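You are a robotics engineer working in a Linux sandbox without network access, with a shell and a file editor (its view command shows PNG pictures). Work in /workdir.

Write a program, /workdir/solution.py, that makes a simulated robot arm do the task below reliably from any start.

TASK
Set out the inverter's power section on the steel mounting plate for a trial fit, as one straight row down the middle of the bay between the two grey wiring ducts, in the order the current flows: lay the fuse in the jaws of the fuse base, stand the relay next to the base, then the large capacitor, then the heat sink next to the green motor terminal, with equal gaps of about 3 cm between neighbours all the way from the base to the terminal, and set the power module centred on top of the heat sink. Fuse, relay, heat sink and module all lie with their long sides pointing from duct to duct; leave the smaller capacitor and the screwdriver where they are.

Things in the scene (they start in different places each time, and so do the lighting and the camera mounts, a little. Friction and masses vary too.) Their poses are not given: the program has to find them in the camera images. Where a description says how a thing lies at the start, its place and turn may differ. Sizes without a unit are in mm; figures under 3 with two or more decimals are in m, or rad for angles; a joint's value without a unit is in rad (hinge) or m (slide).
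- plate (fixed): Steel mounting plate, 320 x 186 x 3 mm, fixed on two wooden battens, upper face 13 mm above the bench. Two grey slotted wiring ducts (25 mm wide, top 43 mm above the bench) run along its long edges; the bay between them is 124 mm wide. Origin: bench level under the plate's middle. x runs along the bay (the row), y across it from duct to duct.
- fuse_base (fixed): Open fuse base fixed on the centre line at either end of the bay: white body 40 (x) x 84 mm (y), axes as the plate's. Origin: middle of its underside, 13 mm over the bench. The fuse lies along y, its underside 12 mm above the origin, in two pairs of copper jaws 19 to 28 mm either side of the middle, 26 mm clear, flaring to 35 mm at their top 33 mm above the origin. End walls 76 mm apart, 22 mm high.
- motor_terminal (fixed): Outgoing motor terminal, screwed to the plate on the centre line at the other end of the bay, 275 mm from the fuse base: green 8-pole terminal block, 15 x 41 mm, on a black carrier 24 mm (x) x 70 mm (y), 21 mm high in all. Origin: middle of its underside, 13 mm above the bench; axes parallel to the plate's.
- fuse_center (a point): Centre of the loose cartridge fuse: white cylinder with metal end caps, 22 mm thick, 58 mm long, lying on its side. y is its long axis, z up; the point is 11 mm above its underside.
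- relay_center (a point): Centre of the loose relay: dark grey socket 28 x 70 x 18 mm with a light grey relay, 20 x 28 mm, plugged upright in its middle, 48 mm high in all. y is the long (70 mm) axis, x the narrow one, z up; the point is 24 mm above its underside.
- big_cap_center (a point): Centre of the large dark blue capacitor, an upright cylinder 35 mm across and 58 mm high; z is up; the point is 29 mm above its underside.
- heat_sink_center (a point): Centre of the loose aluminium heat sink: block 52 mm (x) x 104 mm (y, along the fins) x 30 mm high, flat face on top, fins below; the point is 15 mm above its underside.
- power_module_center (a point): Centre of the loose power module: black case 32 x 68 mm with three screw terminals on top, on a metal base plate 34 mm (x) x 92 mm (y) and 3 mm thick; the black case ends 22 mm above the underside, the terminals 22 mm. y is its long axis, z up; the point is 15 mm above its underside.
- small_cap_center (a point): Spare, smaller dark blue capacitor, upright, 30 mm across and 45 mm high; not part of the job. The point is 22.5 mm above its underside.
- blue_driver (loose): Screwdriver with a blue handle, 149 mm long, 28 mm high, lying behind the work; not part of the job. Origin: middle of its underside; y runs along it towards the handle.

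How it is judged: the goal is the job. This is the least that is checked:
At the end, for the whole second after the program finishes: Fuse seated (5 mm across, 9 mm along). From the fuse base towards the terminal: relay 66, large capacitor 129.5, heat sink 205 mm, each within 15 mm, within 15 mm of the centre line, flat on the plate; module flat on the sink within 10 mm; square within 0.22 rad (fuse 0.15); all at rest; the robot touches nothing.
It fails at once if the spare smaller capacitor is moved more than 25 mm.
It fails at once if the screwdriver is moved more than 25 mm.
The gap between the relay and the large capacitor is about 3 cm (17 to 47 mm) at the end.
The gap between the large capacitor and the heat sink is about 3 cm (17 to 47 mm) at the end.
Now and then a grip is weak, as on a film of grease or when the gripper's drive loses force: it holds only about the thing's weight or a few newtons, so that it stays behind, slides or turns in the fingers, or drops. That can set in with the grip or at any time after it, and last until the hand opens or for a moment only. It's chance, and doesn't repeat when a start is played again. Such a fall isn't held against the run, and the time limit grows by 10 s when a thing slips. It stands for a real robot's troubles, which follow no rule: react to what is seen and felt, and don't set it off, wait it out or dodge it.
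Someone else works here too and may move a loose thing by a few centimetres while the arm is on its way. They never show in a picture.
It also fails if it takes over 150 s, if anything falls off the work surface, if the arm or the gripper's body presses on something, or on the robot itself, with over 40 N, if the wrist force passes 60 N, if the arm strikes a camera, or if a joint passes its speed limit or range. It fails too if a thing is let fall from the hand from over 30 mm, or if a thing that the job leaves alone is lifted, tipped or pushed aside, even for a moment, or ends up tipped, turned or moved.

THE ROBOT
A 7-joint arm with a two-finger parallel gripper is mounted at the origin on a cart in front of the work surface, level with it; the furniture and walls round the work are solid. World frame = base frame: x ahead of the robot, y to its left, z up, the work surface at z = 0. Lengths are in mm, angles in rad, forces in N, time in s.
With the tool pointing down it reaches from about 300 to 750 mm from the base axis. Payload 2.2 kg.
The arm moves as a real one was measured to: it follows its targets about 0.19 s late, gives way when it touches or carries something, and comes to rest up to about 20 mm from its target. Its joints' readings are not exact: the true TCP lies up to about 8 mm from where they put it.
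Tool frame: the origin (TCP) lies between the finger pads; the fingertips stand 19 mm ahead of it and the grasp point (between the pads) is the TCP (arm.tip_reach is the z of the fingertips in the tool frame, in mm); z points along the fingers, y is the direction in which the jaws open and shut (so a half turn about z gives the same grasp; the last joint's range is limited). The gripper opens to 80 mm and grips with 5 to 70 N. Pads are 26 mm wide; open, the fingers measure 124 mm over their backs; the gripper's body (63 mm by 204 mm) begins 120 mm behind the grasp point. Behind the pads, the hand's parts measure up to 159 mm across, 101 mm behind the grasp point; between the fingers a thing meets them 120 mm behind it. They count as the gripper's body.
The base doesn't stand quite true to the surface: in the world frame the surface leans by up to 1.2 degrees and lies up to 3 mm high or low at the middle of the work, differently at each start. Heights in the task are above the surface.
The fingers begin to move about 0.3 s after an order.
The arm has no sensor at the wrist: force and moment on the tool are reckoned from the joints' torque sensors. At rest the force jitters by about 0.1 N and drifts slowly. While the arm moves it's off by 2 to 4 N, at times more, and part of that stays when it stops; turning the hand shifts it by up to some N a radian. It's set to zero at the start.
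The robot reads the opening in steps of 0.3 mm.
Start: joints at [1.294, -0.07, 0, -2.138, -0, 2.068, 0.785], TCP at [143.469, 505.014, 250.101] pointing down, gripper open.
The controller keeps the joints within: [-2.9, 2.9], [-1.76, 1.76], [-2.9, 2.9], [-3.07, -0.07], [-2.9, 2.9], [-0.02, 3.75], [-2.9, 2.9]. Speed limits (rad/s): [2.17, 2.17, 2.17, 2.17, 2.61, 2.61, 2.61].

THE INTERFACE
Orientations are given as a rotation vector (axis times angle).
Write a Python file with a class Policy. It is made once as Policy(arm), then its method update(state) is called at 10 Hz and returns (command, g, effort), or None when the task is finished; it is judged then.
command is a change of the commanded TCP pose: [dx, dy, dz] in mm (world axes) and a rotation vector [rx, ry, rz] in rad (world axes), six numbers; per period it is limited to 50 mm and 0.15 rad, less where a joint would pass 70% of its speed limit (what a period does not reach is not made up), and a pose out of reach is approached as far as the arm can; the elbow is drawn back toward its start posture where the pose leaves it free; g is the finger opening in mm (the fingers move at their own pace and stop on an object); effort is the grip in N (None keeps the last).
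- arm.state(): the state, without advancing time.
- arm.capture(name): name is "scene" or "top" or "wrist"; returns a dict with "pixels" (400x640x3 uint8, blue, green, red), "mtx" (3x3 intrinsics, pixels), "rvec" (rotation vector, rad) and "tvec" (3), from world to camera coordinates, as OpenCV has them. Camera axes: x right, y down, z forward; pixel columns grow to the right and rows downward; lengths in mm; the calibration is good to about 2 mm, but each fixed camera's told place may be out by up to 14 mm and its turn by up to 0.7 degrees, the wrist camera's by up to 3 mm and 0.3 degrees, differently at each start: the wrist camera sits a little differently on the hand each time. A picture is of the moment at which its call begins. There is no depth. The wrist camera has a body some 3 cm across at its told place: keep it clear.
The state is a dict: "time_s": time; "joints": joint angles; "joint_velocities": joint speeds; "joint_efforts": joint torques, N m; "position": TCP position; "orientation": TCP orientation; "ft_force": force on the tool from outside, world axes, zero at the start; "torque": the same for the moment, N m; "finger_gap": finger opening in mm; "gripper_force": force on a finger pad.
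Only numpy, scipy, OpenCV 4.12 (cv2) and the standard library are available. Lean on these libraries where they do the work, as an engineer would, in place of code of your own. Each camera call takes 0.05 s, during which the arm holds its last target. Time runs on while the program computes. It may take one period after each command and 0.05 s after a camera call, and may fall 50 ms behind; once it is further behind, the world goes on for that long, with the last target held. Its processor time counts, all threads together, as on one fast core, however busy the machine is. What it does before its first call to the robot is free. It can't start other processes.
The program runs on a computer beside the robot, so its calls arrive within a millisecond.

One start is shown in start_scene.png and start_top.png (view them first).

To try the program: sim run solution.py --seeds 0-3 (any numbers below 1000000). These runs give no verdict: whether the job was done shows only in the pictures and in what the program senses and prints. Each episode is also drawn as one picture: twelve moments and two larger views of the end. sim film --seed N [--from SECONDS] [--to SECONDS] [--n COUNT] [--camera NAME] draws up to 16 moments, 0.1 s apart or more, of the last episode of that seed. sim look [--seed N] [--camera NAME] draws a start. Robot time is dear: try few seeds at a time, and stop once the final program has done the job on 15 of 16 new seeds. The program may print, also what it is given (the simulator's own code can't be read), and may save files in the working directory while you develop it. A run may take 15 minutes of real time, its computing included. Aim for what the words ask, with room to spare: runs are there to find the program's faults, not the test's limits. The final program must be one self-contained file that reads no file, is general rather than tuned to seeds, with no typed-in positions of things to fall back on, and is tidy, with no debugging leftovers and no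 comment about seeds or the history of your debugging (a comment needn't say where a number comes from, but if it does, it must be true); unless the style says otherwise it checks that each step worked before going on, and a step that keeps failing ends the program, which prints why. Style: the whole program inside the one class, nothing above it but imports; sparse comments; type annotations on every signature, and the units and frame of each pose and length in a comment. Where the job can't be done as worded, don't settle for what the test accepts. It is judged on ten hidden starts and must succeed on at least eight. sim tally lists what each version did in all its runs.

View /workdir/start_scene.png

View /workdir/start_top.png

```bash
cd /workdir; ls -la; sim --help; sim run --help; sim look --help; sim film --help; nproc; python3 -c "import cv2,scipy,numpy;print(cv2.__version__,scipy.__version__,numpy.__version__)"
```

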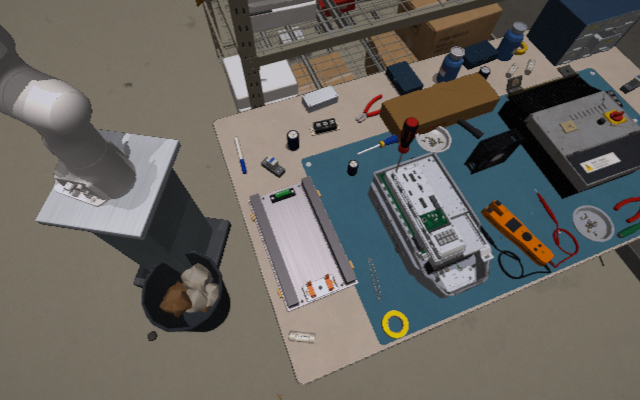

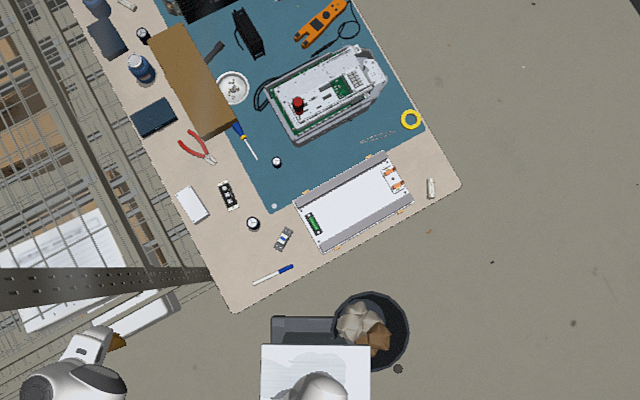

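```text
total 844
drwxr-xr-x  3 agent agent   4096 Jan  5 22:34 .
drwxr-xr-x 23 root  root    4096 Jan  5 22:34 ..
drwxr-xr-x  2 agent agent   4096 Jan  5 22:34 pics
-rw-r--r--  1 agent agent 386553 Jan  1  1970 start_scene.png
-rw-r--r--  1 agent agent 462600 Jan  1  1970 start_top.png
usage: sim [-h] {run,look,film,tally} ...

positional arguments:
  {run,look,film,tally}

options:
  -h, --help            show this help message and exit
usage: sim run [-h] [--seeds SEEDS] [--film] program

positional arguments:
  program

options:
  -h, --help     show this help message and exit
  --seeds SEEDS
  --film
usage: sim look [-h] [--seed SEED] [--camera CAMERA]

options:
  -h, --help       show this help message and exit
  --seed SEED
  --camera CAMERA
usage: sim film [-h] [--seed SEED] [--from START] [--to STOP] [--n N]
                [--camera CAMERA]

options:
  -h, --help       show this help message and exit
  --seed SEED
  --from START
  --to STOP
  --n N
  --camera CAMERA
4
4.12.0 1.16.1 2.3.5
```

```bash
cd /workdir; for s in 1 2 3 4 5 6; do sim look --seed $s --camera top; done; sim look --seed 1 --camera wrist; sim look --seed 1; ls pics; sim tally
```

```text
picture: /workdir/pics/look_1.png
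picture: /workdir/pics/look_2.png
picture: /workdir/pics/look_3.png
picture: /workdir/pics/look_4.png
picture: /workdir/pics/look_5.png
picture: /workdir/pics/look_6.png
picture: /workdir/pics/look_7.png
picture: /workdir/pics/look_8.png
look_1.png
look_2.png
look_3.png
look_4.png
look_5.png
look_6.png
look_7.png
look_8.png
no runs yet
```

```bash
cd /workdir; python3 -c "
import cv2,numpy as np
I=[cv2.imread(f'pics/look_{i}.png') for i in range(1,9)]
print([i.shape for i in I])
I=[cv2.resize(i,(640,400)) for i in I]
cv2.imwrite('m.png',np.vstack([np.hstack(I[i:i+2]) for i in range(0,8,2)]))"
```

View /workdir/m.png

```text
[(400, 640, 3), (400, 640, 3), (400, 640, 3), (400, 640, 3), (400, 640, 3), (400, 640, 3), (400, 640, 3), (400, 640, 3)]
```

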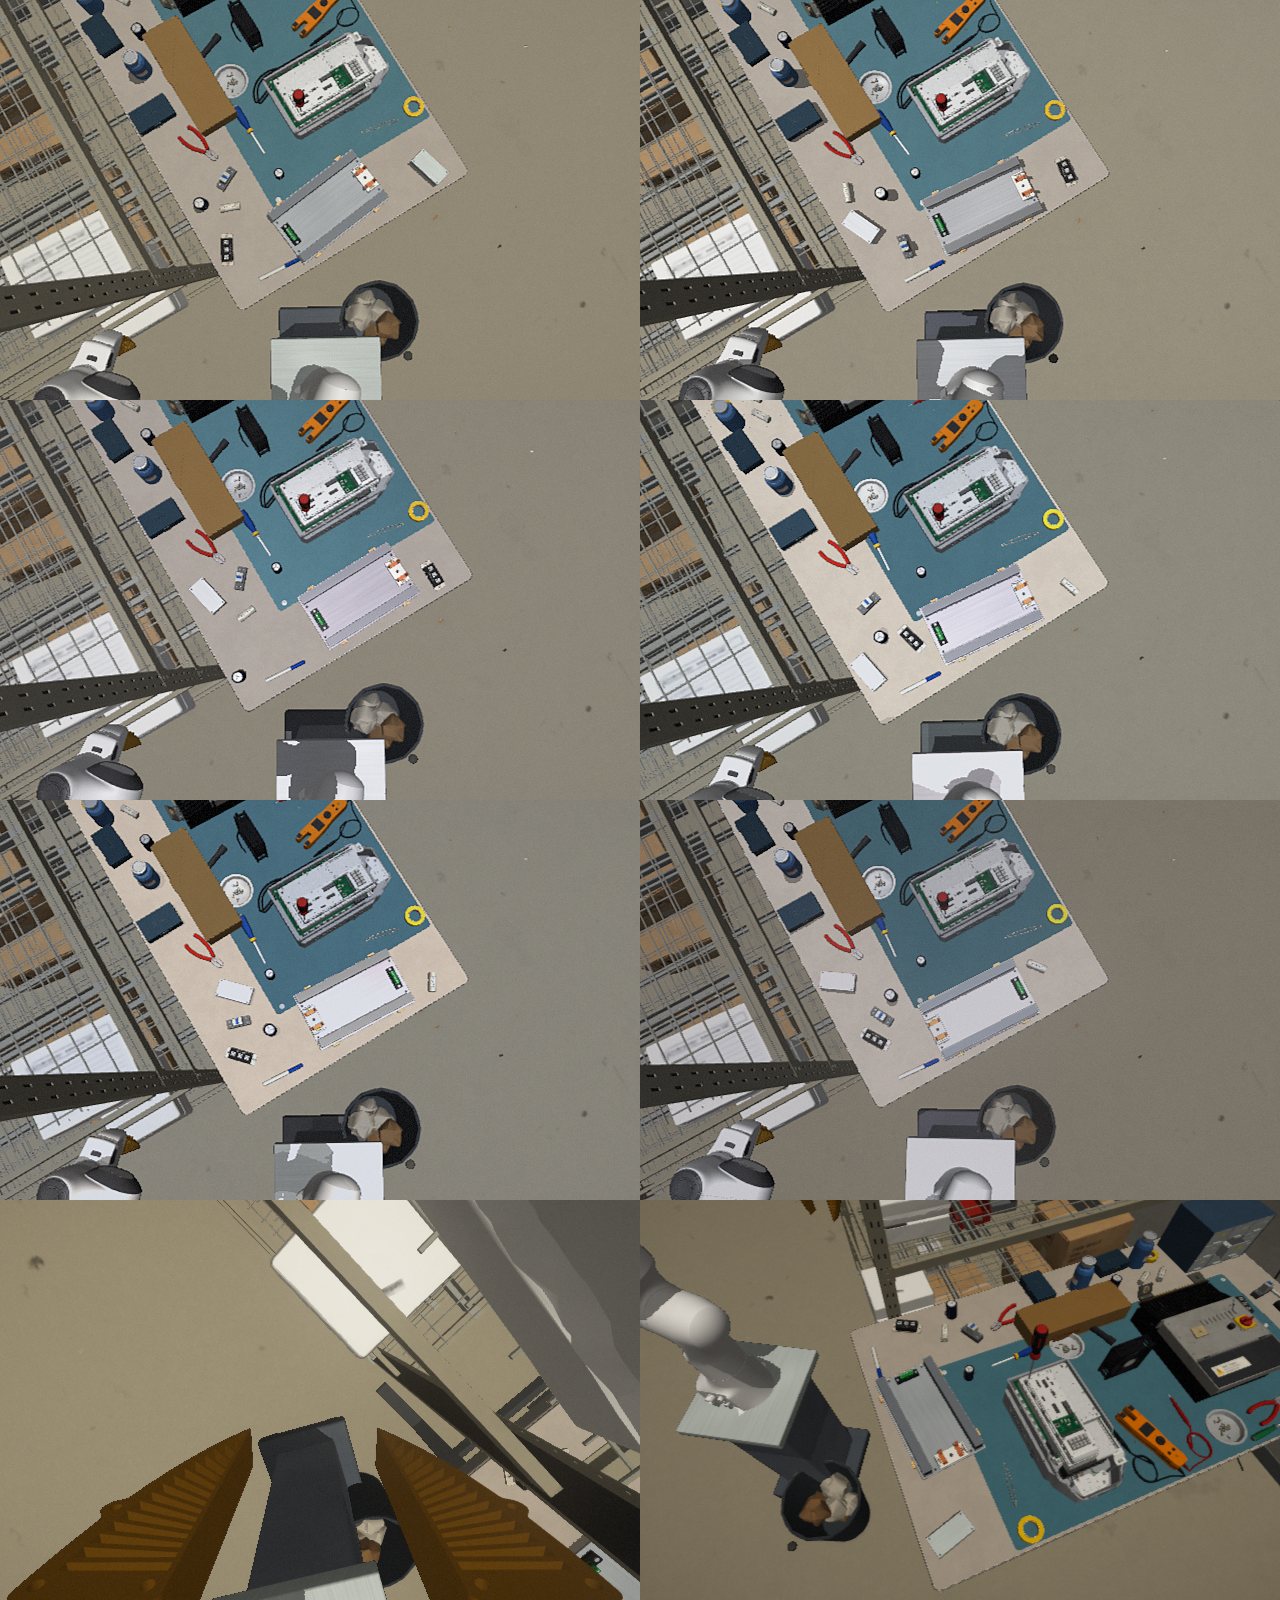

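```bash
cd /workdir; mkdir -p d; cat > p0.py <<'E'
import numpy as np, pickle, time, os
class Policy:
    def __init__(s, arm):
        s.arm=arm
    def update(s, st):
        np.set_printoptions(precision=3,suppress=True)
        import cv2
        D={n:s.arm.capture(n) for n in ('top','scene','wrist')}
        for n,c in D.items():
            R=cv2.Rodrigues(np.array(c['rvec'],float))[0]
            print(n,np.array(c['mtx']).ravel(),-R.T@c['tvec'],R.ravel())
        D['st']=st
        print(st, s.arm.tip_reach, os.getcwd())
        k=len([f for f in os.listdir('/workdir/d') if f.startswith('s_')])
        pickle.dump(D,open(f'/workdir/d/s_{int(abs(D["top"]["tvec"][0])*1e5)}.pkl','wb'))
        return None
E
sim run p0.py --seeds 0-1; ls d pics; sim tally
```

```text
seed 0: ran (1.45 s)
  peaks (forces smoothed over 0.04 s; joint_speed as a share of its limit): {'wrist_N': 0.04, 'joint_speed': 0.0}
  printed:
    top [541.341   0.    317.926   0.    541.341 194.73    0.      0.      1.   ] [ 407.93    21.327 1617.095] [-0.003 -1.    -0.01  -0.993  0.004 -0.119  0.119  0.01  -0.993]
    scene [360.403   0.    313.983   0.    360.403 195.671   0.      0.      1.   ] [ 656.612 -471.912  912.841] [ 0.986  0.168 -0.017  0.137 -0.856 -0.498 -0.098  0.489 -0.867]
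    wrist [309.501   0.    313.432   0.    309.501 201.552   0.      0.      1.   ] [162.711 584.311 413.268] [ 0.962 -0.273  0.    -0.262 -0.924  0.28  -0.076 -0.269 -0.96 ]
    {'time_s': 0.0, 'joints': array([ 1.294, -0.064,  0.   , -2.137, -0.   ,  2.068,  0.785]), 'joint_velocities': array([-0.001,  0.001, -0.001,  0.   ,  0.   ,  0.001, -0.   ]), 'joint_efforts': array([ -0.15 , -29.1  ,  -0.132,  23.007,   0.548,   2.487,   0.025]), 'position': array([143.433, 504.892, 247.314]), 'orientation': array([ 2.504,  1.892, -0.006]), 'ft_force': array([0., 0., 0.]), 'torque': array([-0.003, -0.002, -0.004]), 'gripper_force': 0.0, 'finger_gap': 80.388} 19.0 /workdir
seed 1: ran (1.45 s)
  peaks (forces smoothed over 0.04 s; joint_speed as a share of its limit): {'wrist_N': 0.04, 'joint_speed': 0.0}
  printed:
    top [541.341   0.    317.926   0.    541.341 194.73    0.      0.      1.   ] [ 423.826   33.414 1606.118] [-0.019 -1.    -0.001 -0.996  0.019 -0.083  0.083 -0.001 -0.997]
    scene [360.403   0.    313.983   0.    360.403 195.671   0.      0.      1.   ] [ 690.996 -440.001  909.312] [ 0.989  0.145 -0.015  0.12  -0.866 -0.485 -0.083  0.478 -0.874]
    wrist [309.501   0.    313.432   0.    309.501 201.552   0.      0.      1.   ] [162.69  584.322 413.254] [ 0.962 -0.273  0.    -0.262 -0.924  0.28  -0.076 -0.269 -0.96 ]
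    {'time_s': 0.0, 'joints': array([ 1.294, -0.064,  0.   , -2.137,  0.   ,  2.068,  0.785]), 'joint_velocities': array([-0.001,  0.   ,  0.   ,  0.   ,  0.   ,  0.   ,  0.   ]), 'joint_efforts': array([ -0.51 , -28.617,  -0.485,  23.193,   0.597,   2.547,   0.025]), 'position': array([143.415, 504.899, 247.297]), 'orientation': array([ 2.504,  1.892, -0.006]), 'ft_force': array([0., 0., 0.]), 'torque': array([ 0.004, -0.009,  0.003]), 'gripper_force': 0.0, 'finger_gap': 80.388} 19.0 /workdir
2 run
d:
s_3879894.pkl
s_4269385.pkl

pics:
look_1.png
look_2.png
look_3.png
look_4.png
look_5.png
look_6.png
look_7.png
look_8.png
version 1, p0.py: 2 runs, on seeds 0-1; peak wrist force 0 N, highest fall 0 mm, largest shift of a thing to be left alone 0 mm
The program as it stands hasn't run.
```

```bash
cd /workdir; cat > u.py <<'E'
import cv2,numpy as np,pickle,glob
def ortho(c,x0,x1,y0,y1,z=0,res=1.):
    xs=np.arange(x1,x0,-res); ys=np.arange(y1,y0,-res)
    Y,X=np.meshgrid(ys,xs)
    P=np.stack([X,Y,0*X+z],-1)
    R=cv2.Rodrigues(np.array(c['rvec'],float))[0]
    q=(P@R.T+c['tvec'])@np.array(c['mtx']).T
    q=(q[...,:2]/q[...,2:]).astype('f4')
    return cv2.remap(c['pixels'],q[...,0],q[...,1],cv2.INTER_CUBIC)
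def grid(im,x0,x1,y0,y1,res=1.):
    for x in range(x0,x1,100):
        r=int((x1-x)/res); cv2.line(im,(0,r),(im.shape[1],r),(0,255,255),1); cv2.putText(im,str(x),(0,r-2),0,.4,(0,0,255))
    for y in range(y0,y1,100):
        r=int((y1-y)/res); cv2.line(im,(r,0),(r,im.shape[0]),(0,255,255),1); cv2.putText(im,str(y),(r,12),0,.4,(0,0,255))
    return im
E
python3 -c "
from u import *
D=pickle.load(open(sorted(glob.glob('d/s_*'))[0],'rb'))
a=[grid(ortho(D[n],0,900,-500,800),0,900,-500,800) for n in ('top','scene')]
cv2.imwrite('m.png',np.vstack(a))
cv2.imwrite('m2.png',np.vstack([cv2.resize(D[n]['pixels'],None,fx=2,fy=2,interpolation=cv2.INTER_CUBIC) for n in ('top','scene')]))"
```

View /workdir/m.png

View /workdir/m2.png

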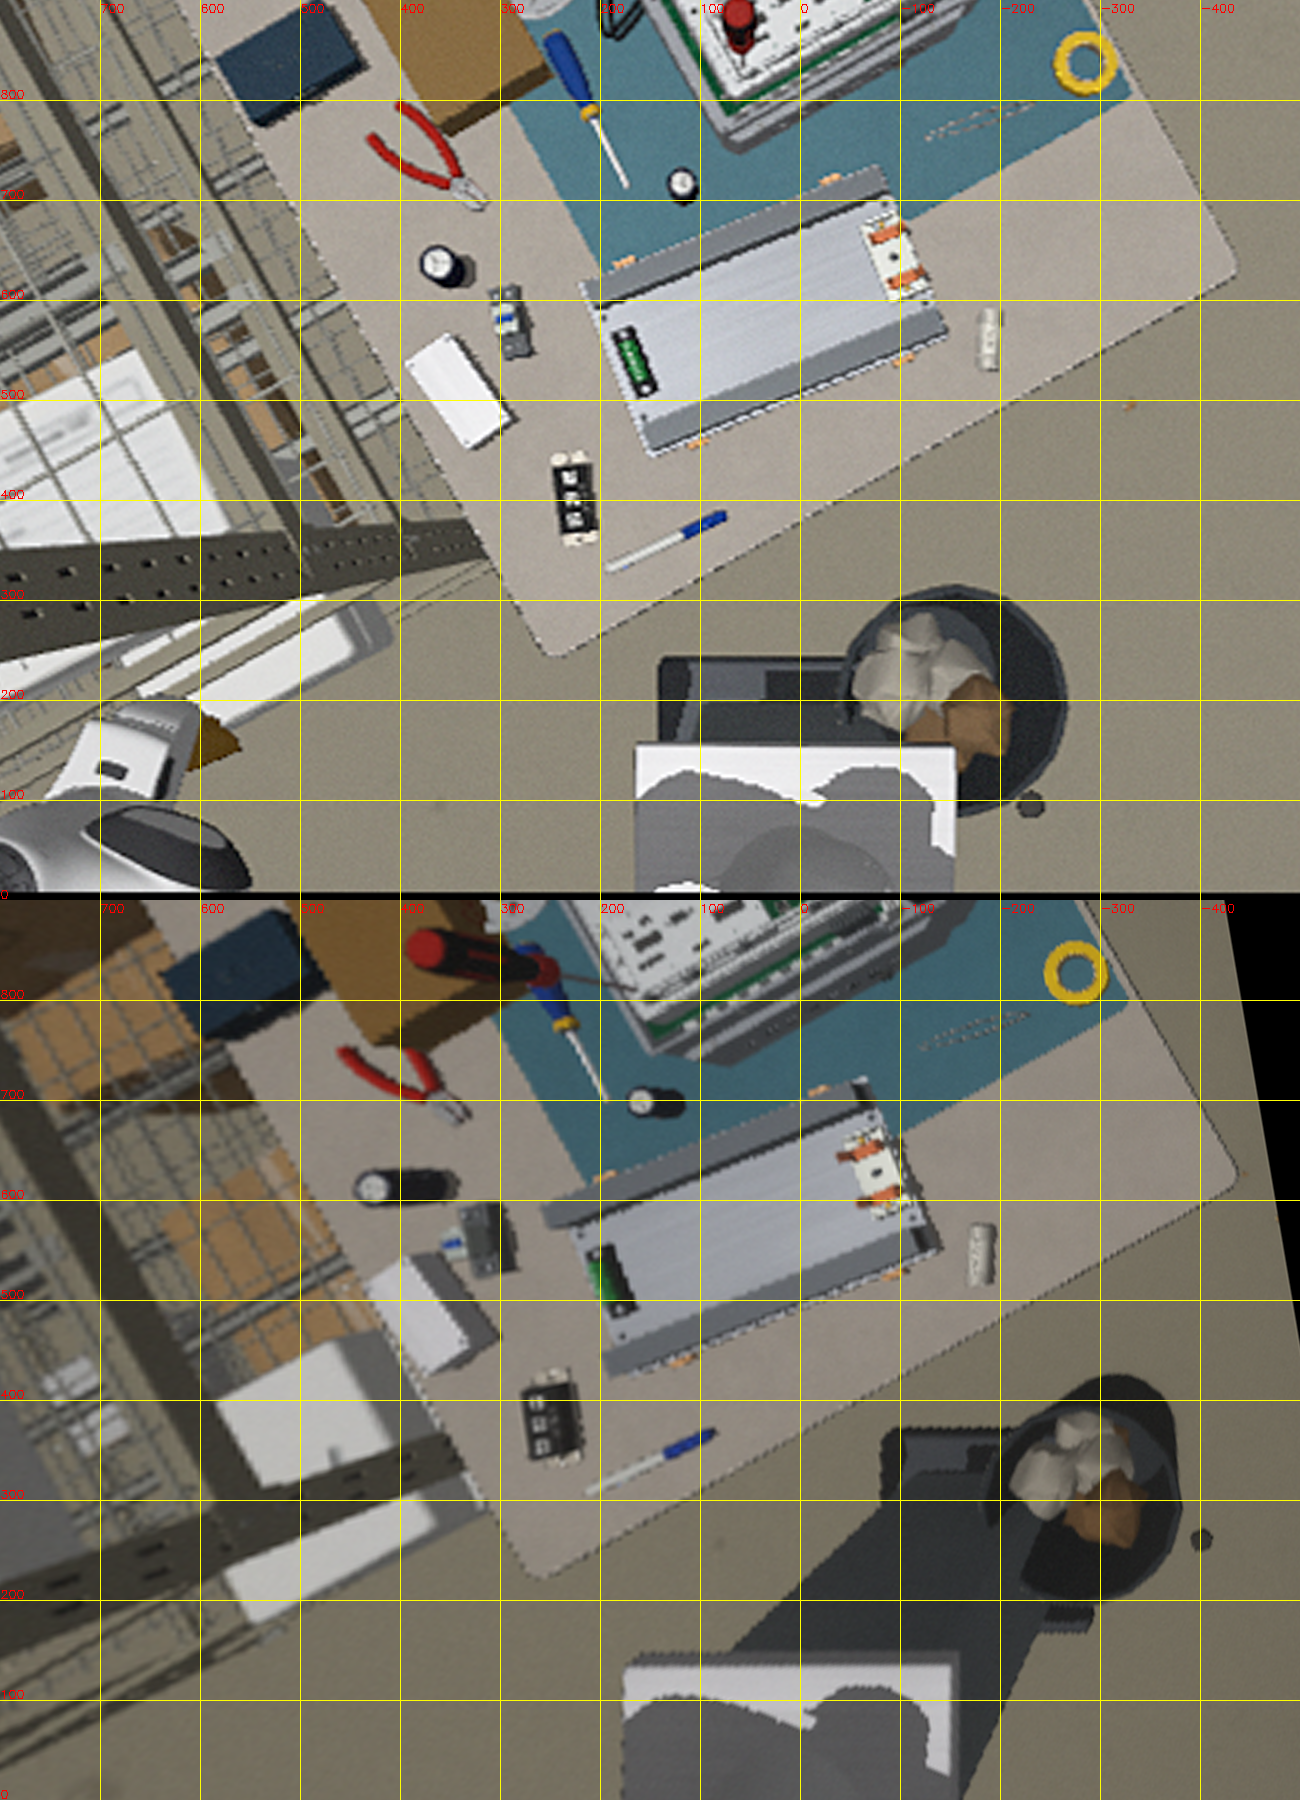

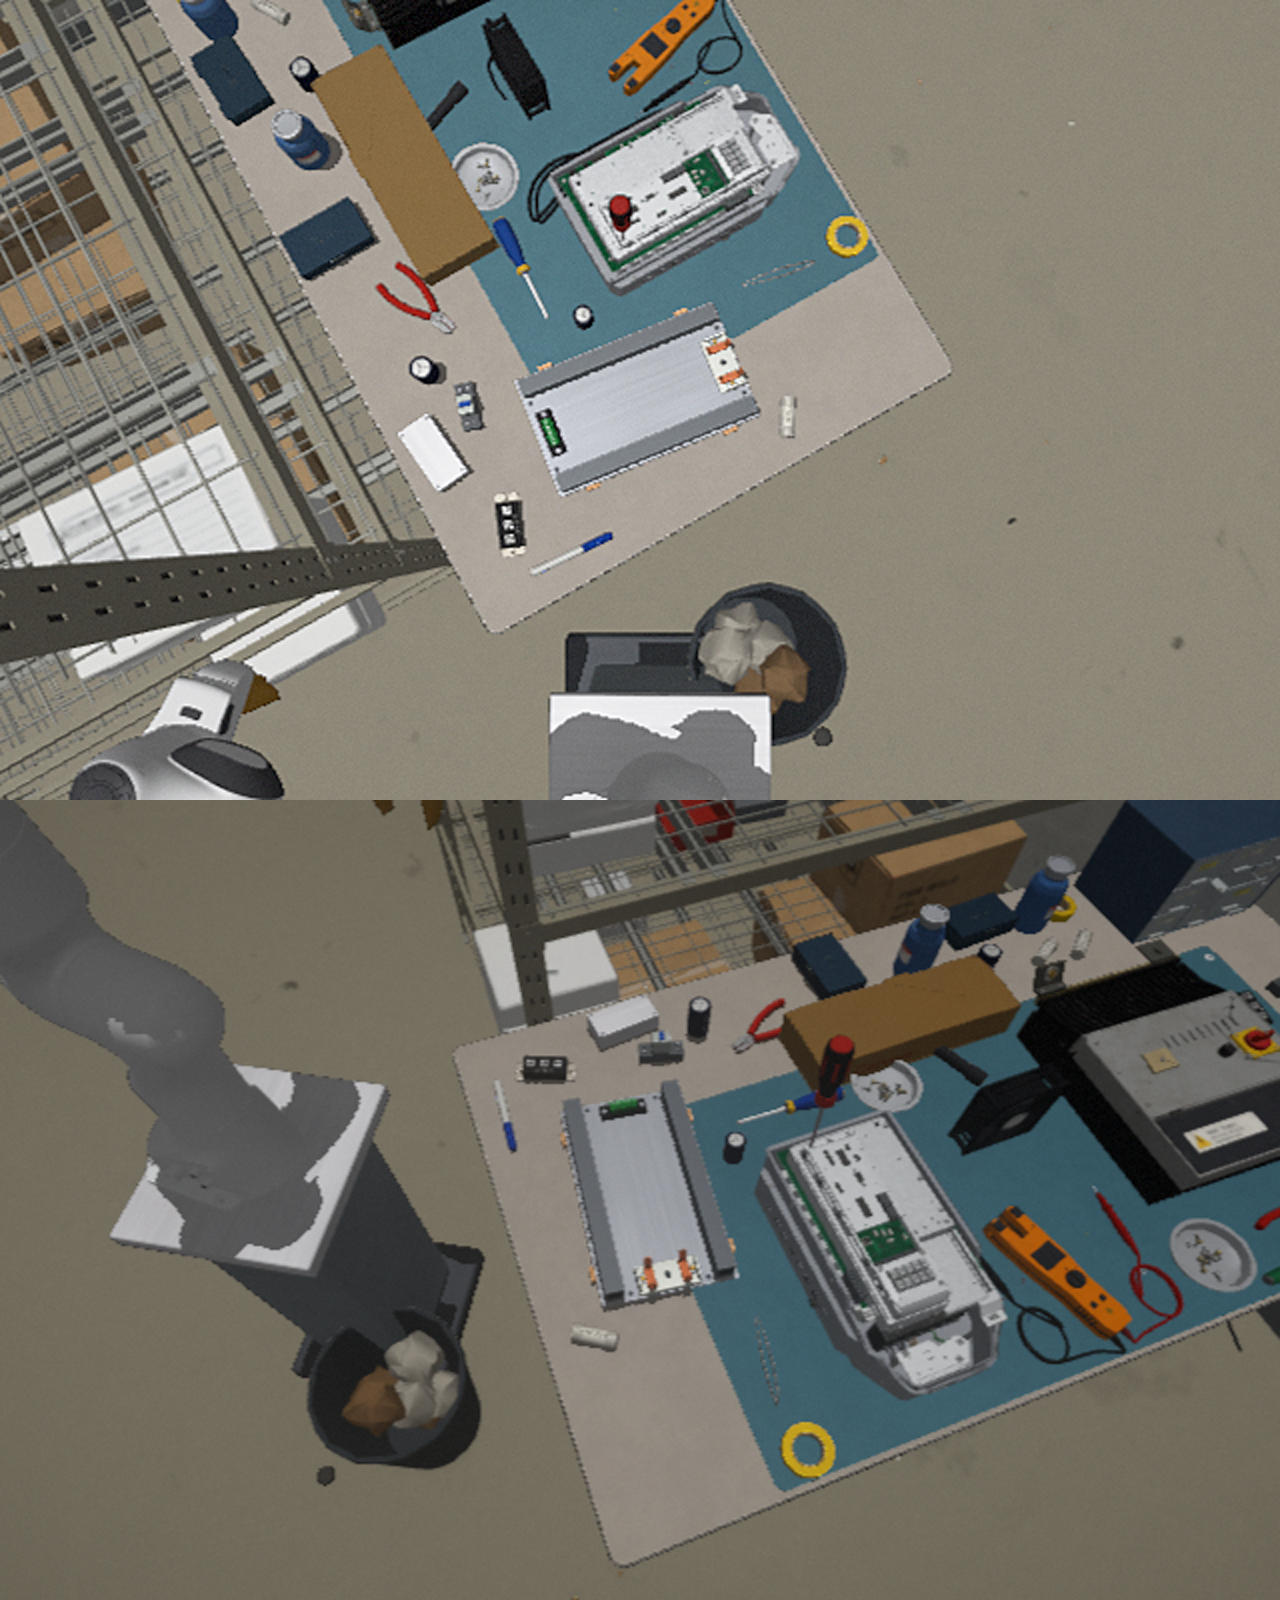

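```bash
cd /workdir; cat > p1.py <<'E'
import numpy as np, pickle, cv2
from scipy.spatial.transform import Rotation as Ro
class Policy:
    def __init__(s, arm):
        s.arm=arm; s.g=80; s.log=[]; s.ims=[]; s.gen=s.run(); s.st=arm.state()
        s.p=np.array(s.st['position']); s.R=Ro.from_rotvec(s.st['orientation']); s.b=np.zeros(6)
    def down(s,y): return Ro.from_euler('z',y)*Ro.from_euler('x',np.pi)
    def move(s,p,yaw,v=300):
        p=np.array(p,float); p0=s.p.copy(); R0=s.R; w=(s.down(yaw)*R0.inv()).as_rotvec()
        n=int(max(np.linalg.norm(p-p0)/v*15,np.linalg.norm(w)*15/1.2,5))+1
        for i in range(1,n+1):
            u=i/n; u=u*u*(3-2*u)
            q=p0+(p-p0)*u; R=Ro.from_rotvec(w*u)*R0
            d=np.r_[q-s.p,(R*s.R.inv()).as_rotvec()]; s.p=q; s.R=R
            yield d
    def err(s): return np.r_[s.p-s.st['position'],(s.R*Ro.from_rotvec(s.st['orientation']).inv()).as_rotvec()]
    def hold(s,n,k):
        for i in range(n):
            d=k*s.err(); s.b=s.b+d; yield d
    def snap(s,*ns):
        s.ims.append((s.arm.state(),{n:s.arm.capture(n) for n in ('wrist',)+ns}))
    def run(s):
        s.snap('top','scene')
        yield from s.move([130,310,260],1.0)
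        s.snap()
        yield from s.move([310,130,260],0.5)
        s.snap()
        for p,y in [([500,250,250],.5),([505,325,130],.55),([505,325,70],.55),([578,285,130],.2),([578,285,90],.2),([625,345,130],.2),([625,345,100],.2),([400,222,130],.1),([400,222,65],.1),([450,200,130],.1),([590,35,200],.37),([537,160,110],.37),([640,-92,130],.37),([640,-92,85],.37),([560,-187,130],0),([560,-187,130],1.57),([560,-187,130],3),([560,-187,85],0)]:
            yield from s.move(p,y)
            yield from s.hold(6,0)
            yield from s.hold(10,.25)
            s.snap()
        for g in (60,40,22,0):
            s.g=g
            yield from s.hold(10,0)
            s.snap('scene')
        s.g=80
        yield from s.hold(15,0)
    def update(s, st):
        s.st=st
        s.log.append((st,s.p.copy(),s.err(),s.b.copy(),s.g))
        d=next(s.gen,None)
        if d is None:
            pickle.dump((s.log,s.ims),open('/workdir/d/survey0.pkl','wb')); return None
        return d,s.g,30
E
sim run p1.py --seeds 0; python3 -c "import matplotlib; print(matplotlib.__version__)"
```

```text
seed 0: ran (59.35 s)
  peaks (forces smoothed over 0.04 s; joint_speed as a share of its limit): {'wrist_N': 1.83, 'joint_speed': 0.53}
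seed 0 drawn, picture: /workdir/pics/film_3_0.png
1 run
Traceback (most recent call last):
  File "<string>", line 1, in <module>
    import matplotlib; print(matplotlib.__version__)
    ^^^^^^^^^^^^^^^^^
ModuleNotFoundError: No module named 'matplotlib'
```

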